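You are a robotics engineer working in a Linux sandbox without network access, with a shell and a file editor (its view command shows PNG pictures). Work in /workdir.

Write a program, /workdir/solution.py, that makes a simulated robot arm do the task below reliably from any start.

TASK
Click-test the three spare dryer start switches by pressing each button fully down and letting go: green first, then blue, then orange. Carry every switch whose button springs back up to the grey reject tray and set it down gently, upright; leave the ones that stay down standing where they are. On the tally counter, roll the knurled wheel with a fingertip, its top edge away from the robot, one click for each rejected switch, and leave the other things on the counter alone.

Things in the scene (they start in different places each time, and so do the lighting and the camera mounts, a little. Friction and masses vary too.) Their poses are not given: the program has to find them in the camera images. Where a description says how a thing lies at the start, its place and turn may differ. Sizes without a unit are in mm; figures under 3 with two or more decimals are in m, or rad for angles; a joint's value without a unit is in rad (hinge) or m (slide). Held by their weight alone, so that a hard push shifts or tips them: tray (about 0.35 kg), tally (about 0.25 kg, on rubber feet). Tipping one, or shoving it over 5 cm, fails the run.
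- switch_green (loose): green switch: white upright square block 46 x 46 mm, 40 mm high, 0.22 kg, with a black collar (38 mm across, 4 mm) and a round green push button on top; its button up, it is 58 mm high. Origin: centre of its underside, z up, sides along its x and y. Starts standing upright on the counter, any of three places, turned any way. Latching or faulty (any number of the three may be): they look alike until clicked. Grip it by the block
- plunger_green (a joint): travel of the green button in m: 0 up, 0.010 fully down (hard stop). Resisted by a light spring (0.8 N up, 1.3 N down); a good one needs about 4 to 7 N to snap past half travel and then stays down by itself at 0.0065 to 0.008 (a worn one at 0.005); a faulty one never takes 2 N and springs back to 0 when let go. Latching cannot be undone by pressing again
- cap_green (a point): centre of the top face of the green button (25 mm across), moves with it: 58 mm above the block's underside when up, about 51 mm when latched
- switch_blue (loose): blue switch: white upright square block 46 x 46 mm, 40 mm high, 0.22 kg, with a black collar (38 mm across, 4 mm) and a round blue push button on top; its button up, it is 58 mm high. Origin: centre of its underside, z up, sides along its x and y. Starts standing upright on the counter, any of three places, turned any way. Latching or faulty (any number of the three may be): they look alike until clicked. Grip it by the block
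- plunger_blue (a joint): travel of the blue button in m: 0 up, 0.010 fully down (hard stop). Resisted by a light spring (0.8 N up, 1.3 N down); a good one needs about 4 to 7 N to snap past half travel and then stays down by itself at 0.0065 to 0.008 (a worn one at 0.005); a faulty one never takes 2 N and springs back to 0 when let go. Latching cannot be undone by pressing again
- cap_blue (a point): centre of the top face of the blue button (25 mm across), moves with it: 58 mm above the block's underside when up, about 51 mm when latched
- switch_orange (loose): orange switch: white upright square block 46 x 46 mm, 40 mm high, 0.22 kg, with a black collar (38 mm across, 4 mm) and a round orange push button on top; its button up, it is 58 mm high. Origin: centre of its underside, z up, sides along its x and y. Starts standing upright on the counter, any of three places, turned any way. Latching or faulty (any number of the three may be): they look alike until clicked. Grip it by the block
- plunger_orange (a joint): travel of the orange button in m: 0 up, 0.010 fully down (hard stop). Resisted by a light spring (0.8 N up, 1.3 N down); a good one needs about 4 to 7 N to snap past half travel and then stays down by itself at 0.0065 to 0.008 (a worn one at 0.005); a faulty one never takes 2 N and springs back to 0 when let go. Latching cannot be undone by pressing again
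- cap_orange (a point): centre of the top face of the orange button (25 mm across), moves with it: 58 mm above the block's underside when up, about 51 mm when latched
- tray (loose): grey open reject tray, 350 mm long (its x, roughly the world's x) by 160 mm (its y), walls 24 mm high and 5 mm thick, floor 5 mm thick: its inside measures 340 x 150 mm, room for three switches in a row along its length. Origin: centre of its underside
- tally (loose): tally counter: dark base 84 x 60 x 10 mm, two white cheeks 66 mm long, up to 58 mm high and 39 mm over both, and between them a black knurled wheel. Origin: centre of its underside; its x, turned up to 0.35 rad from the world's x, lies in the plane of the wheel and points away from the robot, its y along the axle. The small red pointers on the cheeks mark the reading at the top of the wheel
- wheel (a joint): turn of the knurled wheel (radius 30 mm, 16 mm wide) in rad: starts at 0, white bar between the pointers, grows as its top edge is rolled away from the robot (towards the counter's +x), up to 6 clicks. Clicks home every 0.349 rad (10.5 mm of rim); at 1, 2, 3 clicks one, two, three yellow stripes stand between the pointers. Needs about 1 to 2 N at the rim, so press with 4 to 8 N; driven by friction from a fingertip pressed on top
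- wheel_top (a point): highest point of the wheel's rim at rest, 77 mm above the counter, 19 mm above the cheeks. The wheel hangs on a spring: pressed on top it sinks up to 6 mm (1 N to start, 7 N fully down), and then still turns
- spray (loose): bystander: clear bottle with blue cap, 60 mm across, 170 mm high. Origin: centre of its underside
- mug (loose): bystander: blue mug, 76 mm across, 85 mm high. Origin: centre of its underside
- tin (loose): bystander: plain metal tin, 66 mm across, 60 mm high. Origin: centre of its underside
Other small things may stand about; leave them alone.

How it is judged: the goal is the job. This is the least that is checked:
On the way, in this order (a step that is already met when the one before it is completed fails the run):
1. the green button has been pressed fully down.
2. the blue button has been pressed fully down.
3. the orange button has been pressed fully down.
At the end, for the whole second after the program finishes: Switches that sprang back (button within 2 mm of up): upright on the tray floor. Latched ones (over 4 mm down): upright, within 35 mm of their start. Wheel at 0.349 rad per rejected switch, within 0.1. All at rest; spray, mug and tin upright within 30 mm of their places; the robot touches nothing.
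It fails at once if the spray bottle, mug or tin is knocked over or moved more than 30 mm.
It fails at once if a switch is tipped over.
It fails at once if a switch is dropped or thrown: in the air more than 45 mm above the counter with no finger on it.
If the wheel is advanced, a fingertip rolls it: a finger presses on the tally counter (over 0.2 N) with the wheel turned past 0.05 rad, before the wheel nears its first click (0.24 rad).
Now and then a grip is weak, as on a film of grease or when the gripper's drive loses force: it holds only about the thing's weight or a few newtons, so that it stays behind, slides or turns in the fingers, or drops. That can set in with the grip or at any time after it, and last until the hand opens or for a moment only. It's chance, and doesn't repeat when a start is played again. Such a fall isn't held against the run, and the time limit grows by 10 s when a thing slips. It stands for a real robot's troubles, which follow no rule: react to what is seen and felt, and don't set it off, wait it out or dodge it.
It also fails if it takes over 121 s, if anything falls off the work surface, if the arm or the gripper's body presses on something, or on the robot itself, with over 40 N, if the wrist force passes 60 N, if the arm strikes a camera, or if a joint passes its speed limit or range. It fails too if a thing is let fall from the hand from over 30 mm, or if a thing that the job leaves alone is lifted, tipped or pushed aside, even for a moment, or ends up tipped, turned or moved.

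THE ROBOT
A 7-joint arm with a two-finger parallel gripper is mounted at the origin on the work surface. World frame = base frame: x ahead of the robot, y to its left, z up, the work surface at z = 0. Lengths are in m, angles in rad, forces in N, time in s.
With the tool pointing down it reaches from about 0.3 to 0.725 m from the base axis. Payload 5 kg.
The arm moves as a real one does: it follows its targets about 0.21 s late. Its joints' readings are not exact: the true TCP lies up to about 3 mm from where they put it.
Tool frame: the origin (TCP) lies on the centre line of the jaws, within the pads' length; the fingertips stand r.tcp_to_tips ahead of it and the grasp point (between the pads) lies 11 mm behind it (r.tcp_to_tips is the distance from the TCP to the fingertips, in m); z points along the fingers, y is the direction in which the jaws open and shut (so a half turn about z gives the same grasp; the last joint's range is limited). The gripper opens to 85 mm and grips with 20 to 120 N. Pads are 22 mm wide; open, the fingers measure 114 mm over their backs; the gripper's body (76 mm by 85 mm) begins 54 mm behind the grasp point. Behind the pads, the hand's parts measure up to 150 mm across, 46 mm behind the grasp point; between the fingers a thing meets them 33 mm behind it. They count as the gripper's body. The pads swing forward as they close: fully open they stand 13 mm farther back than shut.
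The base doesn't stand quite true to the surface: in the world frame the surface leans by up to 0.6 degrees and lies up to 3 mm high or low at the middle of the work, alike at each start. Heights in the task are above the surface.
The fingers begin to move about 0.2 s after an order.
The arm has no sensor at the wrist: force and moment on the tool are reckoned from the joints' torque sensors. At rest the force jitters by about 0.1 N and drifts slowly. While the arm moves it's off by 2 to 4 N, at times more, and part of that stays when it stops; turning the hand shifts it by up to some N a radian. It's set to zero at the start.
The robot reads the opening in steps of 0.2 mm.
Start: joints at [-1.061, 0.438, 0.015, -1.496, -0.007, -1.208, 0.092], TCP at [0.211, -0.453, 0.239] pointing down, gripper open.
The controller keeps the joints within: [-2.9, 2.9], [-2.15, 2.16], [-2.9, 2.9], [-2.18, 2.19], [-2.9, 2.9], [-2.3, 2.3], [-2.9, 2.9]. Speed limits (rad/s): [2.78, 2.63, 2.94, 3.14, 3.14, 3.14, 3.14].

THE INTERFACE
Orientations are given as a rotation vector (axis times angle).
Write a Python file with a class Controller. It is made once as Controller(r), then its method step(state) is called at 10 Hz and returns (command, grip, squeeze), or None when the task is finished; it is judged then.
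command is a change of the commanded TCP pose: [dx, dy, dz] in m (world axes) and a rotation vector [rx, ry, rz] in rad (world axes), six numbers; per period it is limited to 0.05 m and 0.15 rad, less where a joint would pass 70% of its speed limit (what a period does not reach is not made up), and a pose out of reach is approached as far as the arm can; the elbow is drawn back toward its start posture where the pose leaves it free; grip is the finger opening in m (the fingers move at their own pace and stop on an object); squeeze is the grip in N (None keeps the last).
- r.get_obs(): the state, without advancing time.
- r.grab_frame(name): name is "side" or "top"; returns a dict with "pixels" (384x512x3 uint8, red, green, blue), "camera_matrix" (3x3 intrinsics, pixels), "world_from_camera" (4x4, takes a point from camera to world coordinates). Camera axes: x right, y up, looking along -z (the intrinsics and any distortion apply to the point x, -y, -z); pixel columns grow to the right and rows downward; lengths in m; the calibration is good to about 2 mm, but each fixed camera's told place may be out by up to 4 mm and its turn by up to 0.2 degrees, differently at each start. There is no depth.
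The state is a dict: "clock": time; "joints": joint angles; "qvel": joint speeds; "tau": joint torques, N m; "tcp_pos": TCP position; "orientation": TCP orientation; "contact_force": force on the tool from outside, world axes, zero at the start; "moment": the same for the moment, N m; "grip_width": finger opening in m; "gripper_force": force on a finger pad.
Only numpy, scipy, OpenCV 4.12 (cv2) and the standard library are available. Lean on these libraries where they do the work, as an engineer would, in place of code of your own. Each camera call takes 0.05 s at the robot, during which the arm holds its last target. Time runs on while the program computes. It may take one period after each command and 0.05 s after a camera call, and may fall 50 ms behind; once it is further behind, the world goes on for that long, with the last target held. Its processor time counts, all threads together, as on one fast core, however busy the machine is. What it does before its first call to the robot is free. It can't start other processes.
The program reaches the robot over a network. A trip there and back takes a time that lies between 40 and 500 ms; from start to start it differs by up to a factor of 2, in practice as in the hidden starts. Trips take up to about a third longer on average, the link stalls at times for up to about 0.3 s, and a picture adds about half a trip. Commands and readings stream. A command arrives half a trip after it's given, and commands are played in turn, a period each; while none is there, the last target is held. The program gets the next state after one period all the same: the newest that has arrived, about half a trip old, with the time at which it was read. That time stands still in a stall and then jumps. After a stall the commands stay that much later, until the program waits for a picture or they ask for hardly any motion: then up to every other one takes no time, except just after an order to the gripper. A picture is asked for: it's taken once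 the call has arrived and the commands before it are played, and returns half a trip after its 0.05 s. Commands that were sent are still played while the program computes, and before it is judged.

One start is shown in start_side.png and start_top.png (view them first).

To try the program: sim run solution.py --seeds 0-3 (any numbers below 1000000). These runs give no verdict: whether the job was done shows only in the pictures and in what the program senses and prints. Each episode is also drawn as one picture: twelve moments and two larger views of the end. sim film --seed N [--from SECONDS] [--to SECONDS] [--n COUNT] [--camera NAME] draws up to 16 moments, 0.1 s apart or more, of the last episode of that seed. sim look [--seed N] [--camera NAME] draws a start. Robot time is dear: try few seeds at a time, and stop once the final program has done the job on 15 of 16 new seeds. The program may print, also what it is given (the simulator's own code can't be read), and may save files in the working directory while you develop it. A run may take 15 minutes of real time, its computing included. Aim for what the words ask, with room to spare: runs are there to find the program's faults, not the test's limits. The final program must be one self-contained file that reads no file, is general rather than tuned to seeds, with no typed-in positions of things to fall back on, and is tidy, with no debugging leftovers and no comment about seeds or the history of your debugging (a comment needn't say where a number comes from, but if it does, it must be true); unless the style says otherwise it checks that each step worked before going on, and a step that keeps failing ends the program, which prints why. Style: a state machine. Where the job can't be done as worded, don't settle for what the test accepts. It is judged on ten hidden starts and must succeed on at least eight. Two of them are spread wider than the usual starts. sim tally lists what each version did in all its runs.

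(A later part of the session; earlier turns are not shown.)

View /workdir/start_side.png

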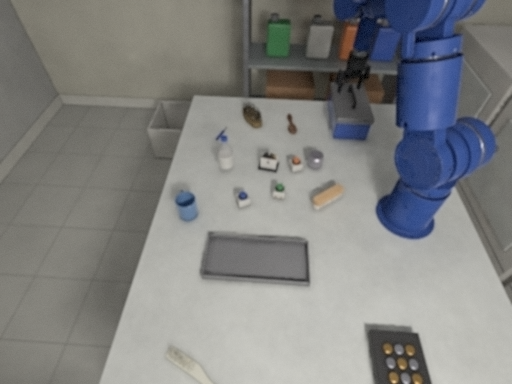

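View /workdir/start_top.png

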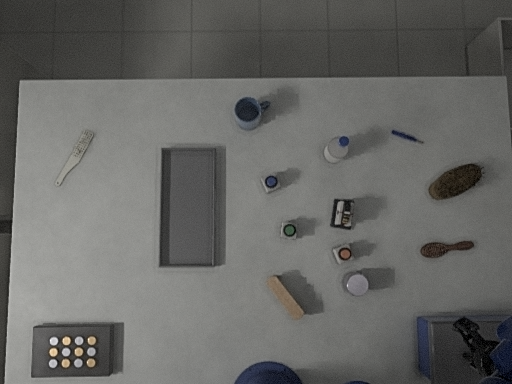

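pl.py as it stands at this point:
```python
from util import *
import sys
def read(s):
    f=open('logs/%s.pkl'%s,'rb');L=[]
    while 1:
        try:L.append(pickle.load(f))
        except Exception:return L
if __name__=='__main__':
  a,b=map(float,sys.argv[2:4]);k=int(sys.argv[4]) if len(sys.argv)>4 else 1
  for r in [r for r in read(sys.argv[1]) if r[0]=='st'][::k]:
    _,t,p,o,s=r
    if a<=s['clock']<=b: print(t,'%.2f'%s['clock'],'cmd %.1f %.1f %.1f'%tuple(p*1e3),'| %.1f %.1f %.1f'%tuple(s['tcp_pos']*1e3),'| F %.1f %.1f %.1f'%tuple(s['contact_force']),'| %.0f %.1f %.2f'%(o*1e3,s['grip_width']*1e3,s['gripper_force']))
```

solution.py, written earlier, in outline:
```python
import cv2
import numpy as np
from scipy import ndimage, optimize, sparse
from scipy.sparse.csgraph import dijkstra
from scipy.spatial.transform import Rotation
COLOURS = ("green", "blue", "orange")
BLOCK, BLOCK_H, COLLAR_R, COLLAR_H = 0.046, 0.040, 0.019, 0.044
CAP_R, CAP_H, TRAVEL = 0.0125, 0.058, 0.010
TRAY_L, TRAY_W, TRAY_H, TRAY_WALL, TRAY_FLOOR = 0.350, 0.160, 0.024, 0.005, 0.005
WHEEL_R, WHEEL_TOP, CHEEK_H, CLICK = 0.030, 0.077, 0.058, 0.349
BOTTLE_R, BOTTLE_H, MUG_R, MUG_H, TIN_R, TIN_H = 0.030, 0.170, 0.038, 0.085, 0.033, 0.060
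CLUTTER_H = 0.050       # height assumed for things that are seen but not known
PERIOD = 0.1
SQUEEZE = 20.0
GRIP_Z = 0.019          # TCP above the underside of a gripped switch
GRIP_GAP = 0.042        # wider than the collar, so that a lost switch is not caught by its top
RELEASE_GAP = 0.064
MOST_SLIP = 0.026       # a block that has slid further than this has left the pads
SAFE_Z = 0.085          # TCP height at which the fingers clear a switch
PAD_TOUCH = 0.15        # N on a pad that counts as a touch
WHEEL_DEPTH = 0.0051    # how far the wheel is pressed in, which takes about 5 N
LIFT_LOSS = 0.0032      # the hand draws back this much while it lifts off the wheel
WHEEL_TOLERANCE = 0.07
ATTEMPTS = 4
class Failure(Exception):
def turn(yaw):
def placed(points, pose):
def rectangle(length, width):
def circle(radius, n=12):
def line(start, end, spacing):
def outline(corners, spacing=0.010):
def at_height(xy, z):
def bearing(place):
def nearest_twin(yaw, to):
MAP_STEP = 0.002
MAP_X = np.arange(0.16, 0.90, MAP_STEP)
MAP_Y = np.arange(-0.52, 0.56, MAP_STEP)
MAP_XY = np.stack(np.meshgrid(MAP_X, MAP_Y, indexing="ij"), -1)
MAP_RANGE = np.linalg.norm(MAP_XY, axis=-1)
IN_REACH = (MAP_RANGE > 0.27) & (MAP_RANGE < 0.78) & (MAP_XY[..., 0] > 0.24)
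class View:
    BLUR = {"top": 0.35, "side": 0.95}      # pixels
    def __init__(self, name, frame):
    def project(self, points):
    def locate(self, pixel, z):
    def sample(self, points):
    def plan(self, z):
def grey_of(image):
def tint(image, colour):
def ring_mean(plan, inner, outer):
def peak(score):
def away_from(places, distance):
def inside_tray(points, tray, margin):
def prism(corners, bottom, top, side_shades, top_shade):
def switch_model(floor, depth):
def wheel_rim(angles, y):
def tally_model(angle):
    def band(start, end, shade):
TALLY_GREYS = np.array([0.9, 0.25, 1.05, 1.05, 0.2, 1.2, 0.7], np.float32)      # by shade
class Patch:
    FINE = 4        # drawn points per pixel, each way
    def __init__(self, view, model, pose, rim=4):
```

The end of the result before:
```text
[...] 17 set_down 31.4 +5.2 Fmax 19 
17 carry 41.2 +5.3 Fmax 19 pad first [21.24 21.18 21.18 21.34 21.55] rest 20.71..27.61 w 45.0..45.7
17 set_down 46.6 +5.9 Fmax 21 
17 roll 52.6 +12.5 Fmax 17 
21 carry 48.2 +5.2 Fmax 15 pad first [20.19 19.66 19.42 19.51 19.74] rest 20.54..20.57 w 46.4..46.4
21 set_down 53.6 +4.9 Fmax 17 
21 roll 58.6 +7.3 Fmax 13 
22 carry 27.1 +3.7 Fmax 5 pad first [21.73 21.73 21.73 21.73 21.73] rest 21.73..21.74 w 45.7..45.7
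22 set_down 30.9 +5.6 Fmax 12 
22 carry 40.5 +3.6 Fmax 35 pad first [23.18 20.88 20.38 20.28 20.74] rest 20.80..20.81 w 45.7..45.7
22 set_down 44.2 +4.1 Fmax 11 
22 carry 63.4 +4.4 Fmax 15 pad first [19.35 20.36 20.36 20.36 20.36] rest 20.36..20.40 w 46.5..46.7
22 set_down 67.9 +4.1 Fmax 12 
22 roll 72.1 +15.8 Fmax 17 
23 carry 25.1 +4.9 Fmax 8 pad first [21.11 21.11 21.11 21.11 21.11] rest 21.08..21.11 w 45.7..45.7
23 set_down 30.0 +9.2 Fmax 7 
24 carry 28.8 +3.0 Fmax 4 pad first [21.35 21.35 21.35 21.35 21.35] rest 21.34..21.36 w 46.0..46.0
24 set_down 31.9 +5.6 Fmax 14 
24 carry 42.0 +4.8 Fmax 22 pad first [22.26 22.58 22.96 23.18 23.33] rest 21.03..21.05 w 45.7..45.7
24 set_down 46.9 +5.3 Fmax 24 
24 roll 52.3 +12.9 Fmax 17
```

```bash
cd /workdir; python3 pl.py 21 23.5 27.5 2;echo; python3 pl.py 22 51.3 55 2; echo; python3 pl.py 22 39.8 41.8 1; echo; python3 pl.py 23 29 41 3; echo; python3 pl.py 17 41 52.6 3; python3 - <<'E'
from pl import *
from solution import *
ims=[]
for s in (20,21,22,23):
    P=[r for r in read(s) if r[0]=='pic']
    for p in (P[0],P[2]):
        ims.append(cv2.resize(np.clip(View('top',p[2]).image*170,0,255).astype('uint8')[70:340,110:440,::-1],None,fx=1.5,fy=1.5,interpolation=cv2.INTER_CUBIC))
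cv2.imwrite('pics/m.png',np.vstack([np.hstack(ims[:4]),np.hstack(ims[4:])]))
E
```

View /workdir/pics/m.png

View /workdir/pics/film_41_23.png

```text
pick 23.51 cmd 585.0 -56.9 22.7 | 586.2 -57.1 70.7 | F 0.9 1.3 0.2 | 78 78.0 0.00
pick 23.68 cmd 585.0 -56.9 16.7 | 586.5 -57.4 55.1 | F -0.5 1.1 0.2 | 78 78.0 0.00
pick 23.89 cmd 585.0 -56.9 17.1 | 585.2 -57.2 36.5 | F -0.0 1.4 0.0 | 42 78.0 0.00
pick 24.12 cmd 585.0 -56.9 19.0 | 584.7 -57.2 21.7 | F 0.1 0.5 0.2 | 42 78.0 0.00
pick 24.32 cmd 585.0 -56.9 20.2 | 583.5 -57.1 17.4 | F 0.7 1.3 -0.8 | 42 78.0 0.00
pick 24.52 cmd 585.0 -56.9 20.2 | 582.6 -57.0 17.4 | F -0.1 1.2 -0.0 | 42 58.1 0.00
pick 24.72 cmd 585.0 -56.9 20.2 | 585.6 -57.0 19.4 | F 0.6 1.2 -3.2 | 42 48.7 19.76
pick 24.92 cmd 585.0 -56.9 20.2 | 586.7 -57.0 20.6 | F 1.4 1.7 -3.1 | 42 48.7 19.75
pick 25.10 cmd 585.0 -56.9 20.2 | 586.0 -57.2 21.2 | F 1.2 0.7 -2.5 | 42 48.7 19.75
pick 25.32 cmd 585.0 -56.9 20.2 | 585.2 -57.2 20.5 | F -0.3 0.6 -2.3 | 42 48.7 19.75
pick 25.52 cmd 585.0 -56.9 20.2 | 585.2 -57.2 20.8 | F -0.3 0.2 -2.5 | 42 48.7 19.75
pick 25.73 cmd 585.0 -56.9 20.2 | 585.2 -57.2 20.8 | F -0.2 0.2 -2.8 | 42 48.7 19.75
pick 25.93 cmd 585.0 -56.9 20.2 | 585.1 -57.3 20.8 | F -0.4 0.3 -2.8 | 42 48.7 19.75
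pick 26.07 cmd 585.0 -56.9 20.2 | 585.1 -57.3 20.8 | F -0.4 0.4 -2.8 | 42 48.7 19.75
pick 26.27 cmd 585.0 -56.9 20.2 | 585.1 -57.2 20.8 | F -0.5 0.3 -2.9 | 42 48.7 19.75
pick 26.52 cmd 585.0 -56.9 20.2 | 585.1 -57.2 20.8 | F -0.5 0.3 -2.8 | 42 48.7 19.75
pick 26.72 cmd 585.0 -56.9 20.2 | 585.1 -57.3 20.8 | F -0.6 0.4 -2.9 | 42 48.7 19.75
let_go 26.92 cmd 585.0 -56.9 20.2 | 585.1 -57.3 20.8 | F -0.4 0.4 -2.8 | 64 48.7 19.75
let_go 27.12 cmd 585.0 -56.9 20.2 | 585.1 -57.3 20.8 | F -0.6 0.4 -2.8 | 64 48.7 19.75
let_go 27.32 cmd 585.0 -56.9 20.2 | 585.1 -57.3 20.8 | F -0.5 0.3 -2.8 | 64 48.7 19.75

pick 51.46 cmd 455.1 -33.9 16.2 | 454.5 -37.3 56.2 | F -0.6 -0.1 1.2 | 78 78.0 0.00
pick 51.67 cmd 455.1 -33.9 16.6 | 454.7 -35.8 36.9 | F 0.4 -1.0 0.6 | 42 78.0 0.00
pick 51.86 cmd 455.1 -33.9 18.5 | 454.7 -34.5 24.0 | F 0.9 -1.3 1.3 | 42 78.0 0.00
pick 52.08 cmd 455.1 -33.9 19.7 | 454.9 -34.5 18.0 | F 0.8 -1.3 -0.3 | 42 76.6 0.00
pick 52.28 cmd 455.1 -33.9 19.7 | 455.1 -34.4 18.0 | F -3.1 -0.7 17.6 | 42 50.2 16.55
pick 52.42 cmd 455.1 -33.9 19.7 | 455.1 -34.4 18.0 | F -2.5 -0.9 20.2 | 42 50.2 16.72
pick 52.67 cmd 455.1 -33.9 19.7 | 455.1 -34.4 18.0 | F -2.5 -0.9 20.4 | 42 50.2 16.73
pick 52.88 cmd 455.1 -33.9 19.7 | 455.1 -34.4 18.0 | F -2.7 -1.1 21.0 | 42 50.2 17.22
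pick 53.08 cmd 455.1 -33.9 19.7 | 455.1 -34.4 18.0 | F -2.7 -1.1 21.0 | 42 50.2 17.22
pick 53.27 cmd 455.1 -33.9 19.7 | 455.1 -34.4 18.0 | F -2.3 -3.3 20.8 | 42 50.2 17.06
pick 53.48 cmd 455.1 -33.9 19.7 | 455.1 -34.4 18.0 | F -1.7 -5.1 21.3 | 42 50.2 17.45
pick 53.62 cmd 455.1 -33.9 19.7 | 455.1 -34.4 18.0 | F -1.7 -5.2 21.2 | 42 50.2 17.45
pick 53.88 cmd 455.1 -33.9 19.7 | 455.1 -34.3 18.0 | F -1.7 -5.2 21.3 | 42 50.2 17.45
pick 54.06 cmd 455.1 -33.9 19.7 | 455.1 -34.4 18.0 | F -1.7 -4.6 21.3 | 42 50.2 17.77
pick 54.26 cmd 455.1 -33.9 19.7 | 455.1 -34.2 17.9 | F -0.7 -6.6 21.0 | 42 50.2 17.14
pick 54.48 cmd 455.1 -33.9 19.7 | 455.0 -34.2 17.9 | F -0.8 -6.8 21.1 | 42 50.2 17.11
let_go 54.65 cmd 455.1 -33.9 19.7 | 455.1 -34.2 17.9 | F -0.7 -6.7 21.1 | 64 50.2 17.12
let_go 54.88 cmd 455.1 -33.9 19.7 | 455.1 -34.2 17.9 | F -0.8 -6.9 21.3 | 64 50.2 17.60

pick 39.88 cmd 555.3 -14.7 19.0 | 555.0 -15.0 21.0 | F 1.7 -1.3 -0.5 | 42 78.0 0.00
pick 39.96 cmd 555.3 -14.7 19.8 | 555.0 -15.0 19.0 | F 1.6 -0.6 0.7 | 42 78.0 0.00
pick 40.08 cmd 555.3 -14.7 20.2 | 555.3 -15.0 17.9 | F 1.5 -1.1 1.7 | 42 78.0 0.00
pick 40.17 cmd 555.3 -14.7 20.2 | 555.2 -15.0 17.6 | F 1.6 -0.7 1.0 | 42 71.1 0.00
pick 40.25 cmd 555.3 -14.7 20.2 | 555.0 -15.1 17.3 | F 1.2 -0.5 0.4 | 42 60.6 0.00
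pick 40.27 cmd 555.3 -14.7 20.2 | 555.0 -15.0 17.3 | F 1.1 -0.3 0.3 | 42 58.1 0.00
carry 40.48 cmd 555.3 -14.7 22.3 | 555.1 -15.1 17.0 | F -5.5 3.8 34.4 | 42 45.7 23.18
carry 40.58 cmd 555.3 -14.7 27.7 | 555.2 -15.2 17.1 | F 2.3 0.4 14.7 | 42 45.7 20.88
carry 40.68 cmd 555.3 -14.7 35.4 | 555.2 -15.2 17.1 | F 4.0 -0.6 9.6 | 42 45.7 20.38
carry 40.78 cmd 555.3 -14.7 44.2 | 555.2 -15.2 17.1 | F 4.4 -0.5 8.4 | 42 45.7 20.28
carry 40.88 cmd 555.3 -14.7 53.0 | 554.9 -15.1 17.2 | F 2.0 -0.6 -1.8 | 42 45.7 20.74
carry 40.98 cmd 555.3 -14.7 60.7 | 555.3 -15.0 18.6 | F 1.4 -0.0 -2.1 | 42 45.7 20.80
carry 41.08 cmd 555.3 -14.7 66.1 | 554.5 -14.9 23.9 | F 0.9 0.3 -1.7 | 42 45.7 20.81
carry 41.17 cmd 555.3 -14.7 68.2 | 554.0 -15.0 31.1 | F 0.4 0.1 -2.6 | 42 45.7 20.81
carry 41.27 cmd 555.3 -14.7 68.2 | 552.8 -15.2 40.4 | F -0.0 -1.7 -2.5 | 42 45.7 20.81
carry 41.38 cmd 555.3 -14.7 68.2 | 553.4 -15.1 49.9 | F 0.3 0.1 -1.8 | 42 45.7 20.81
carry 41.47 cmd 555.5 -12.9 68.2 | 554.8 -15.0 56.9 | F 1.2 -0.1 -1.5 | 42 45.7 20.81
carry 41.53 cmd 555.9 -7.7 68.2 | 555.5 -15.0 61.4 | F 1.1 0.1 -1.1 | 42 45.7 20.81
carry 41.68 cmd 556.5 0.5 68.2 | 555.6 -15.0 66.9 | F 1.9 -0.6 -0.2 | 42 45.7 20.81
carry 41.77 cmd 557.3 11.4 68.2 | 555.3 -15.0 67.7 | F 2.7 -1.7 -1.3 | 42 45.7 20.81

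carry 29.15 cmd 188.1 441.3 68.0 | 244.7 373.0 72.0 | F -2.2 4.1 -2.7 | 42 45.7 21.09
carry 29.43 cmd 170.8 462.5 68.0 | 215.5 409.1 72.5 | F -3.6 3.7 -3.3 | 42 45.7 21.09
carry 29.73 cmd 164.6 470.2 68.0 | 189.2 441.2 70.7 | F -2.9 4.5 -2.1 | 42 45.7 21.10
set_down 30.02 cmd 164.6 470.2 67.0 | 172.2 460.9 68.5 | F -2.7 2.6 -3.2 | 42 45.7 21.10
set_down 30.32 cmd 164.6 470.2 55.4 | 165.5 469.0 68.5 | F -3.1 4.0 -3.3 | 42 45.7 21.10
set_down 30.64 cmd 164.6 470.2 38.8 | 164.7 468.7 66.7 | F -3.5 3.7 -2.0 | 42 45.7 21.10
set_down 30.94 cmd 164.6 470.2 27.2 | 165.0 472.2 55.2 | F -2.9 4.2 -1.7 | 42 45.7 21.10
set_down 31.23 cmd 164.6 470.2 26.2 | 164.0 470.3 38.6 | F -2.9 2.7 -3.1 | 42 45.7 21.10
set_down 31.49 cmd 164.6 470.2 26.2 | 163.7 470.0 28.9 | F -4.2 3.8 -2.2 | 42 45.7 21.10
set_down 31.85 cmd 164.6 470.2 25.7 | 163.9 470.4 27.2 | F -2.8 2.8 -2.7 | 42 45.7 21.10
set_down 32.15 cmd 164.6 470.2 25.4 | 164.9 470.1 27.0 | F -3.7 2.8 -2.6 | 42 45.7 21.10
set_down 32.39 cmd 164.6 470.2 24.9 | 164.8 469.8 26.0 | F -4.6 3.8 -3.1 | 42 45.7 21.10
set_down 32.74 cmd 164.6 470.2 24.4 | 164.9 470.1 26.0 | F -4.9 3.6 -3.4 | 42 45.7 21.10
set_down 33.02 cmd 164.6 470.2 24.2 | 164.9 470.2 25.6 | F -5.2 3.4 -2.7 | 42 45.7 21.10
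set_down 33.34 cmd 164.6 470.2 23.7 | 164.7 469.3 24.6 | F -2.6 3.3 -2.9 | 42 45.7 21.10
set_down 33.64 cmd 164.6 470.2 23.2 | 164.8 469.5 24.6 | F -2.8 3.0 -2.5 | 42 45.7 21.10
set_down 33.95 cmd 164.6 470.2 22.8 | 164.6 469.8 24.4 | F -2.5 3.2 -3.1 | 42 45.7 21.10
set_down 34.22 cmd 164.6 470.2 22.3 | 164.5 469.5 23.4 | F -3.3 2.8 -2.4 | 42 45.7 21.10
set_down 34.54 cmd 164.6 470.2 21.8 | 164.6 469.8 23.4 | F -3.6 3.6 -2.3 | 42 45.7 21.10
set_down 34.82 cmd 164.6 470.2 21.4 | 164.6 469.7 22.6 | F -4.0 3.7 -2.2 | 42 45.7 21.10
set_down 35.13 cmd 164.6 470.2 20.9 | 164.6 469.8 22.2 | F -3.9 2.8 -1.7 | 42 45.7 21.10
set_down 35.42 cmd 164.6 470.2 20.6 | 164.5 470.1 22.2 | F -4.6 2.8 -2.6 | 42 45.7 21.10
set_down 35.74 cmd 164.6 470.2 20.1 | 164.4 469.8 21.0 | F -5.0 2.3 -4.3 | 42 45.7 21.10
set_down 36.04 cmd 164.6 470.2 19.6 | 164.5 470.1 21.0 | F -4.4 2.4 -4.9 | 42 45.7 21.10
set_down 36.33 cmd 164.6 470.2 19.3 | 164.6 470.3 20.8 | F -3.9 2.4 -3.8 | 42 45.7 21.10
set_down 36.64 cmd 164.6 470.2 18.8 | 164.5 470.1 19.9 | F -4.2 3.6 -3.3 | 42 45.7 21.10
set_down 36.90 cmd 164.6 470.2 18.3 | 164.6 470.3 19.9 | F -3.5 3.2 -3.4 | 42 45.7 21.10
set_down 37.24 cmd 164.6 470.2 18.2 | 164.6 470.3 19.3 | F -3.5 3.0 -3.1 | 42 45.7 21.10
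set_down 37.52 cmd 164.6 470.2 18.2 | 164.6 470.3 18.8 | F -3.8 3.9 -2.7 | 42 45.7 21.10
set_down 37.84 cmd 164.6 470.2 18.2 | 164.6 470.4 18.8 | F -3.8 3.8 -2.8 | 42 45.7 21.10
set_down 38.15 cmd 164.6 470.2 18.2 | 164.4 469.6 18.5 | F -4.3 3.6 -2.3 | 42 45.7 21.10
set_down 38.43 cmd 164.6 470.2 18.2 | 165.4 469.2 18.7 | F -3.5 4.0 -2.4 | 42 45.7 21.10
set_down 38.74 cmd 164.6 470.2 18.2 | 164.9 469.3 18.7 | F -3.8 3.7 -2.2 | 42 45.7 21.10
set_down 39.04 cmd 164.6 470.2 18.2 | 164.9 469.3 18.7 | F -3.7 3.8 -2.2 | 42 45.7 21.10
let_go 39.35 cmd 164.6 470.2 18.2 | 164.9 469.3 18.7 | F -3.7 3.9 -2.2 | 64 45.7 21.10
let_go 39.64 cmd 164.6 470.2 18.2 | 164.9 469.3 18.7 | F -3.7 4.0 -2.1 | 64 45.7 21.10
let_go 39.73 cmd 164.6 470.2 18.2 | 164.9 469.3 18.7 | F -3.8 4.0 -2.1 | 64 45.7 21.10
let_go 40.20 cmd 164.6 470.2 51.6 | 164.9 469.3 18.7 | F -3.8 3.2 -0.3 | 64 64.0 0.00
let_go 40.54 cmd 164.6 470.2 85.0 | 164.7 468.7 19.0 | F -3.0 4.3 -0.2 | 64 64.0 0.00
inspect 40.85 cmd 164.6 470.2 107.7 | 164.2 471.2 59.4 | F -2.5 4.3 -0.3 | 64 64.0 0.00

carry 41.26 cmd 365.6 -208.7 26.5 | 365.8 -208.8 16.9 | F -0.8 -0.4 13.9 | 42 45.7 21.18
carry 41.56 cmd 365.6 -208.7 51.8 | 365.8 -208.8 16.8 | F -2.8 -4.3 17.3 | 42 45.7 21.55
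carry 41.88 cmd 365.6 -208.7 67.0 | 362.1 -205.7 23.9 | F -1.0 -0.9 -3.6 | 42 45.7 21.02
carry 42.17 cmd 365.6 -208.7 67.0 | 366.4 -208.5 52.4 | F -1.3 -0.5 -1.0 | 42 45.7 21.01
carry 42.44 cmd 376.2 -195.0 67.0 | 366.2 -208.9 65.8 | F -1.1 -1.0 -1.0 | 42 45.7 21.01
carry 42.73 cmd 403.4 -160.1 67.0 | 365.5 -208.5 66.8 | F -0.9 -1.6 -2.4 | 42 45.7 21.02
carry 43.05 cmd 440.0 -113.0 67.0 | 377.1 -195.6 68.8 | F -1.5 -1.6 -1.5 | 42 45.7 21.02
carry 43.37 cmd 479.0 -62.9 67.0 | 405.9 -161.5 71.6 | F -1.8 -0.9 -1.4 | 42 45.0 27.60
carry 43.62 cmd 513.2 -18.9 67.0 | 435.6 -125.2 72.3 | F -1.5 -2.5 -0.8 | 42 45.0 27.60
carry 43.92 cmd 535.7 10.0 67.0 | 474.9 -74.9 72.5 | F -0.2 -1.0 -1.2 | 42 45.0 27.60
carry 44.23 cmd 541.2 19.0 67.0 | 510.8 -28.6 72.6 | F 0.1 -1.5 -3.6 | 42 45.0 27.60
carry 44.52 cmd 549.3 53.6 67.0 | 533.0 4.6 68.9 | F -0.2 -1.1 -1.2 | 42 45.0 27.60
carry 44.87 cmd 563.1 111.9 67.0 | 541.3 19.0 68.1 | F 0.1 -2.1 -2.3 | 42 45.0 27.60
carry 45.17 cmd 577.6 173.7 67.0 | 550.3 55.3 67.9 | F -1.0 -1.5 -0.9 | 42 45.0 27.60
carry 45.44 cmd 588.1 218.5 67.0 | 562.5 107.6 67.8 | F 0.0 -0.7 -1.5 | 42 45.0 27.60
carry 45.76 cmd 588.6 231.6 67.0 | 577.3 172.2 67.6 | F -0.3 -1.1 -1.4 | 42 45.0 27.60
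carry 46.05 cmd 570.5 256.5 67.0 | 586.8 216.1 67.0 | F 0.4 -1.3 -0.2 | 42 45.0 27.60
carry 46.35 cmd 563.5 266.2 67.0 | 587.9 230.6 67.0 | F 2.2 -1.1 -2.6 | 42 45.0 27.60
set_down 46.65 cmd 563.5 266.2 65.8 | 569.4 253.7 64.1 | F -0.4 -1.5 -1.8 | 42 45.0 27.60
set_down 46.97 cmd 563.5 266.2 54.9 | 564.1 264.9 67.9 | F -1.0 -1.2 -1.3 | 42 45.0 27.60
set_down 47.12 cmd 563.5 266.2 50.7 | 563.3 266.0 67.2 | F 0.9 -1.8 0.5 | 42 45.0 27.60
set_down 47.57 cmd 563.5 266.2 50.7 | 564.2 268.1 60.6 | F 1.0 -1.3 -2.3 | 42 45.0 27.61
set_down 47.83 cmd 563.5 266.2 50.7 | 563.4 266.2 52.6 | F -0.6 -1.4 -1.8 | 42 45.0 27.61
set_down 48.17 cmd 563.5 266.2 49.8 | 563.5 265.9 51.2 | F 0.1 -1.0 -0.1 | 42 45.0 27.61
set_down 48.47 cmd 563.5 266.2 48.9 | 563.4 265.8 50.8 | F -0.2 -0.5 -0.5 | 42 45.0 27.61
set_down 48.72 cmd 563.5 266.2 48.2 | 563.4 265.8 50.4 | F -0.5 -1.6 -0.5 | 42 45.0 27.61
set_down 49.07 cmd 563.5 266.2 47.7 | 563.6 265.9 49.9 | F -0.6 -1.0 -0.9 | 42 45.0 27.61
set_down 49.33 cmd 563.5 266.2 47.3 | 563.8 266.0 49.5 | F -0.3 -0.9 -0.2 | 42 45.0 27.61
set_down 49.63 cmd 563.5 266.2 46.7 | 563.9 266.0 48.9 | F 0.2 0.3 -0.8 | 42 45.0 27.61
set_down 49.95 cmd 563.5 266.2 45.8 | 563.4 265.8 47.5 | F -0.8 -0.1 -1.4 | 42 45.0 27.61
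set_down 50.19 cmd 563.5 266.2 45.1 | 563.6 265.9 47.3 | F -0.1 -0.6 -1.7 | 42 45.0 27.61
set_down 50.54 cmd 563.5 266.2 44.6 | 563.7 265.9 46.4 | F -0.5 -1.8 -2.2 | 42 45.0 27.61
set_down 50.82 cmd 563.5 266.2 43.7 | 563.4 265.8 45.3 | F -0.3 -2.6 -1.0 | 42 45.0 27.61
set_down 51.16 cmd 563.5 266.2 42.9 | 563.6 265.9 45.1 | F -0.5 -2.3 -1.4 | 42 45.0 27.61
set_down 51.41 cmd 563.5 266.2 45.9 | 563.8 266.0 44.9 | F -2.1 -1.6 1.1 | 42 45.0 27.92
set_down 51.75 cmd 563.5 266.2 45.9 | 563.7 265.7 44.3 | F -5.5 -0.9 18.7 | 64 45.0 29.63
set_down 52.03 cmd 563.5 266.2 45.9 | 563.8 265.8 44.3 | F -5.0 -1.8 19.4 | 64 45.0 29.68
set_down 52.35 cmd 563.5 266.2 71.3 | 563.7 266.1 44.1 | F -0.3 -0.6 0.3 | 64 64.0 0.00
```

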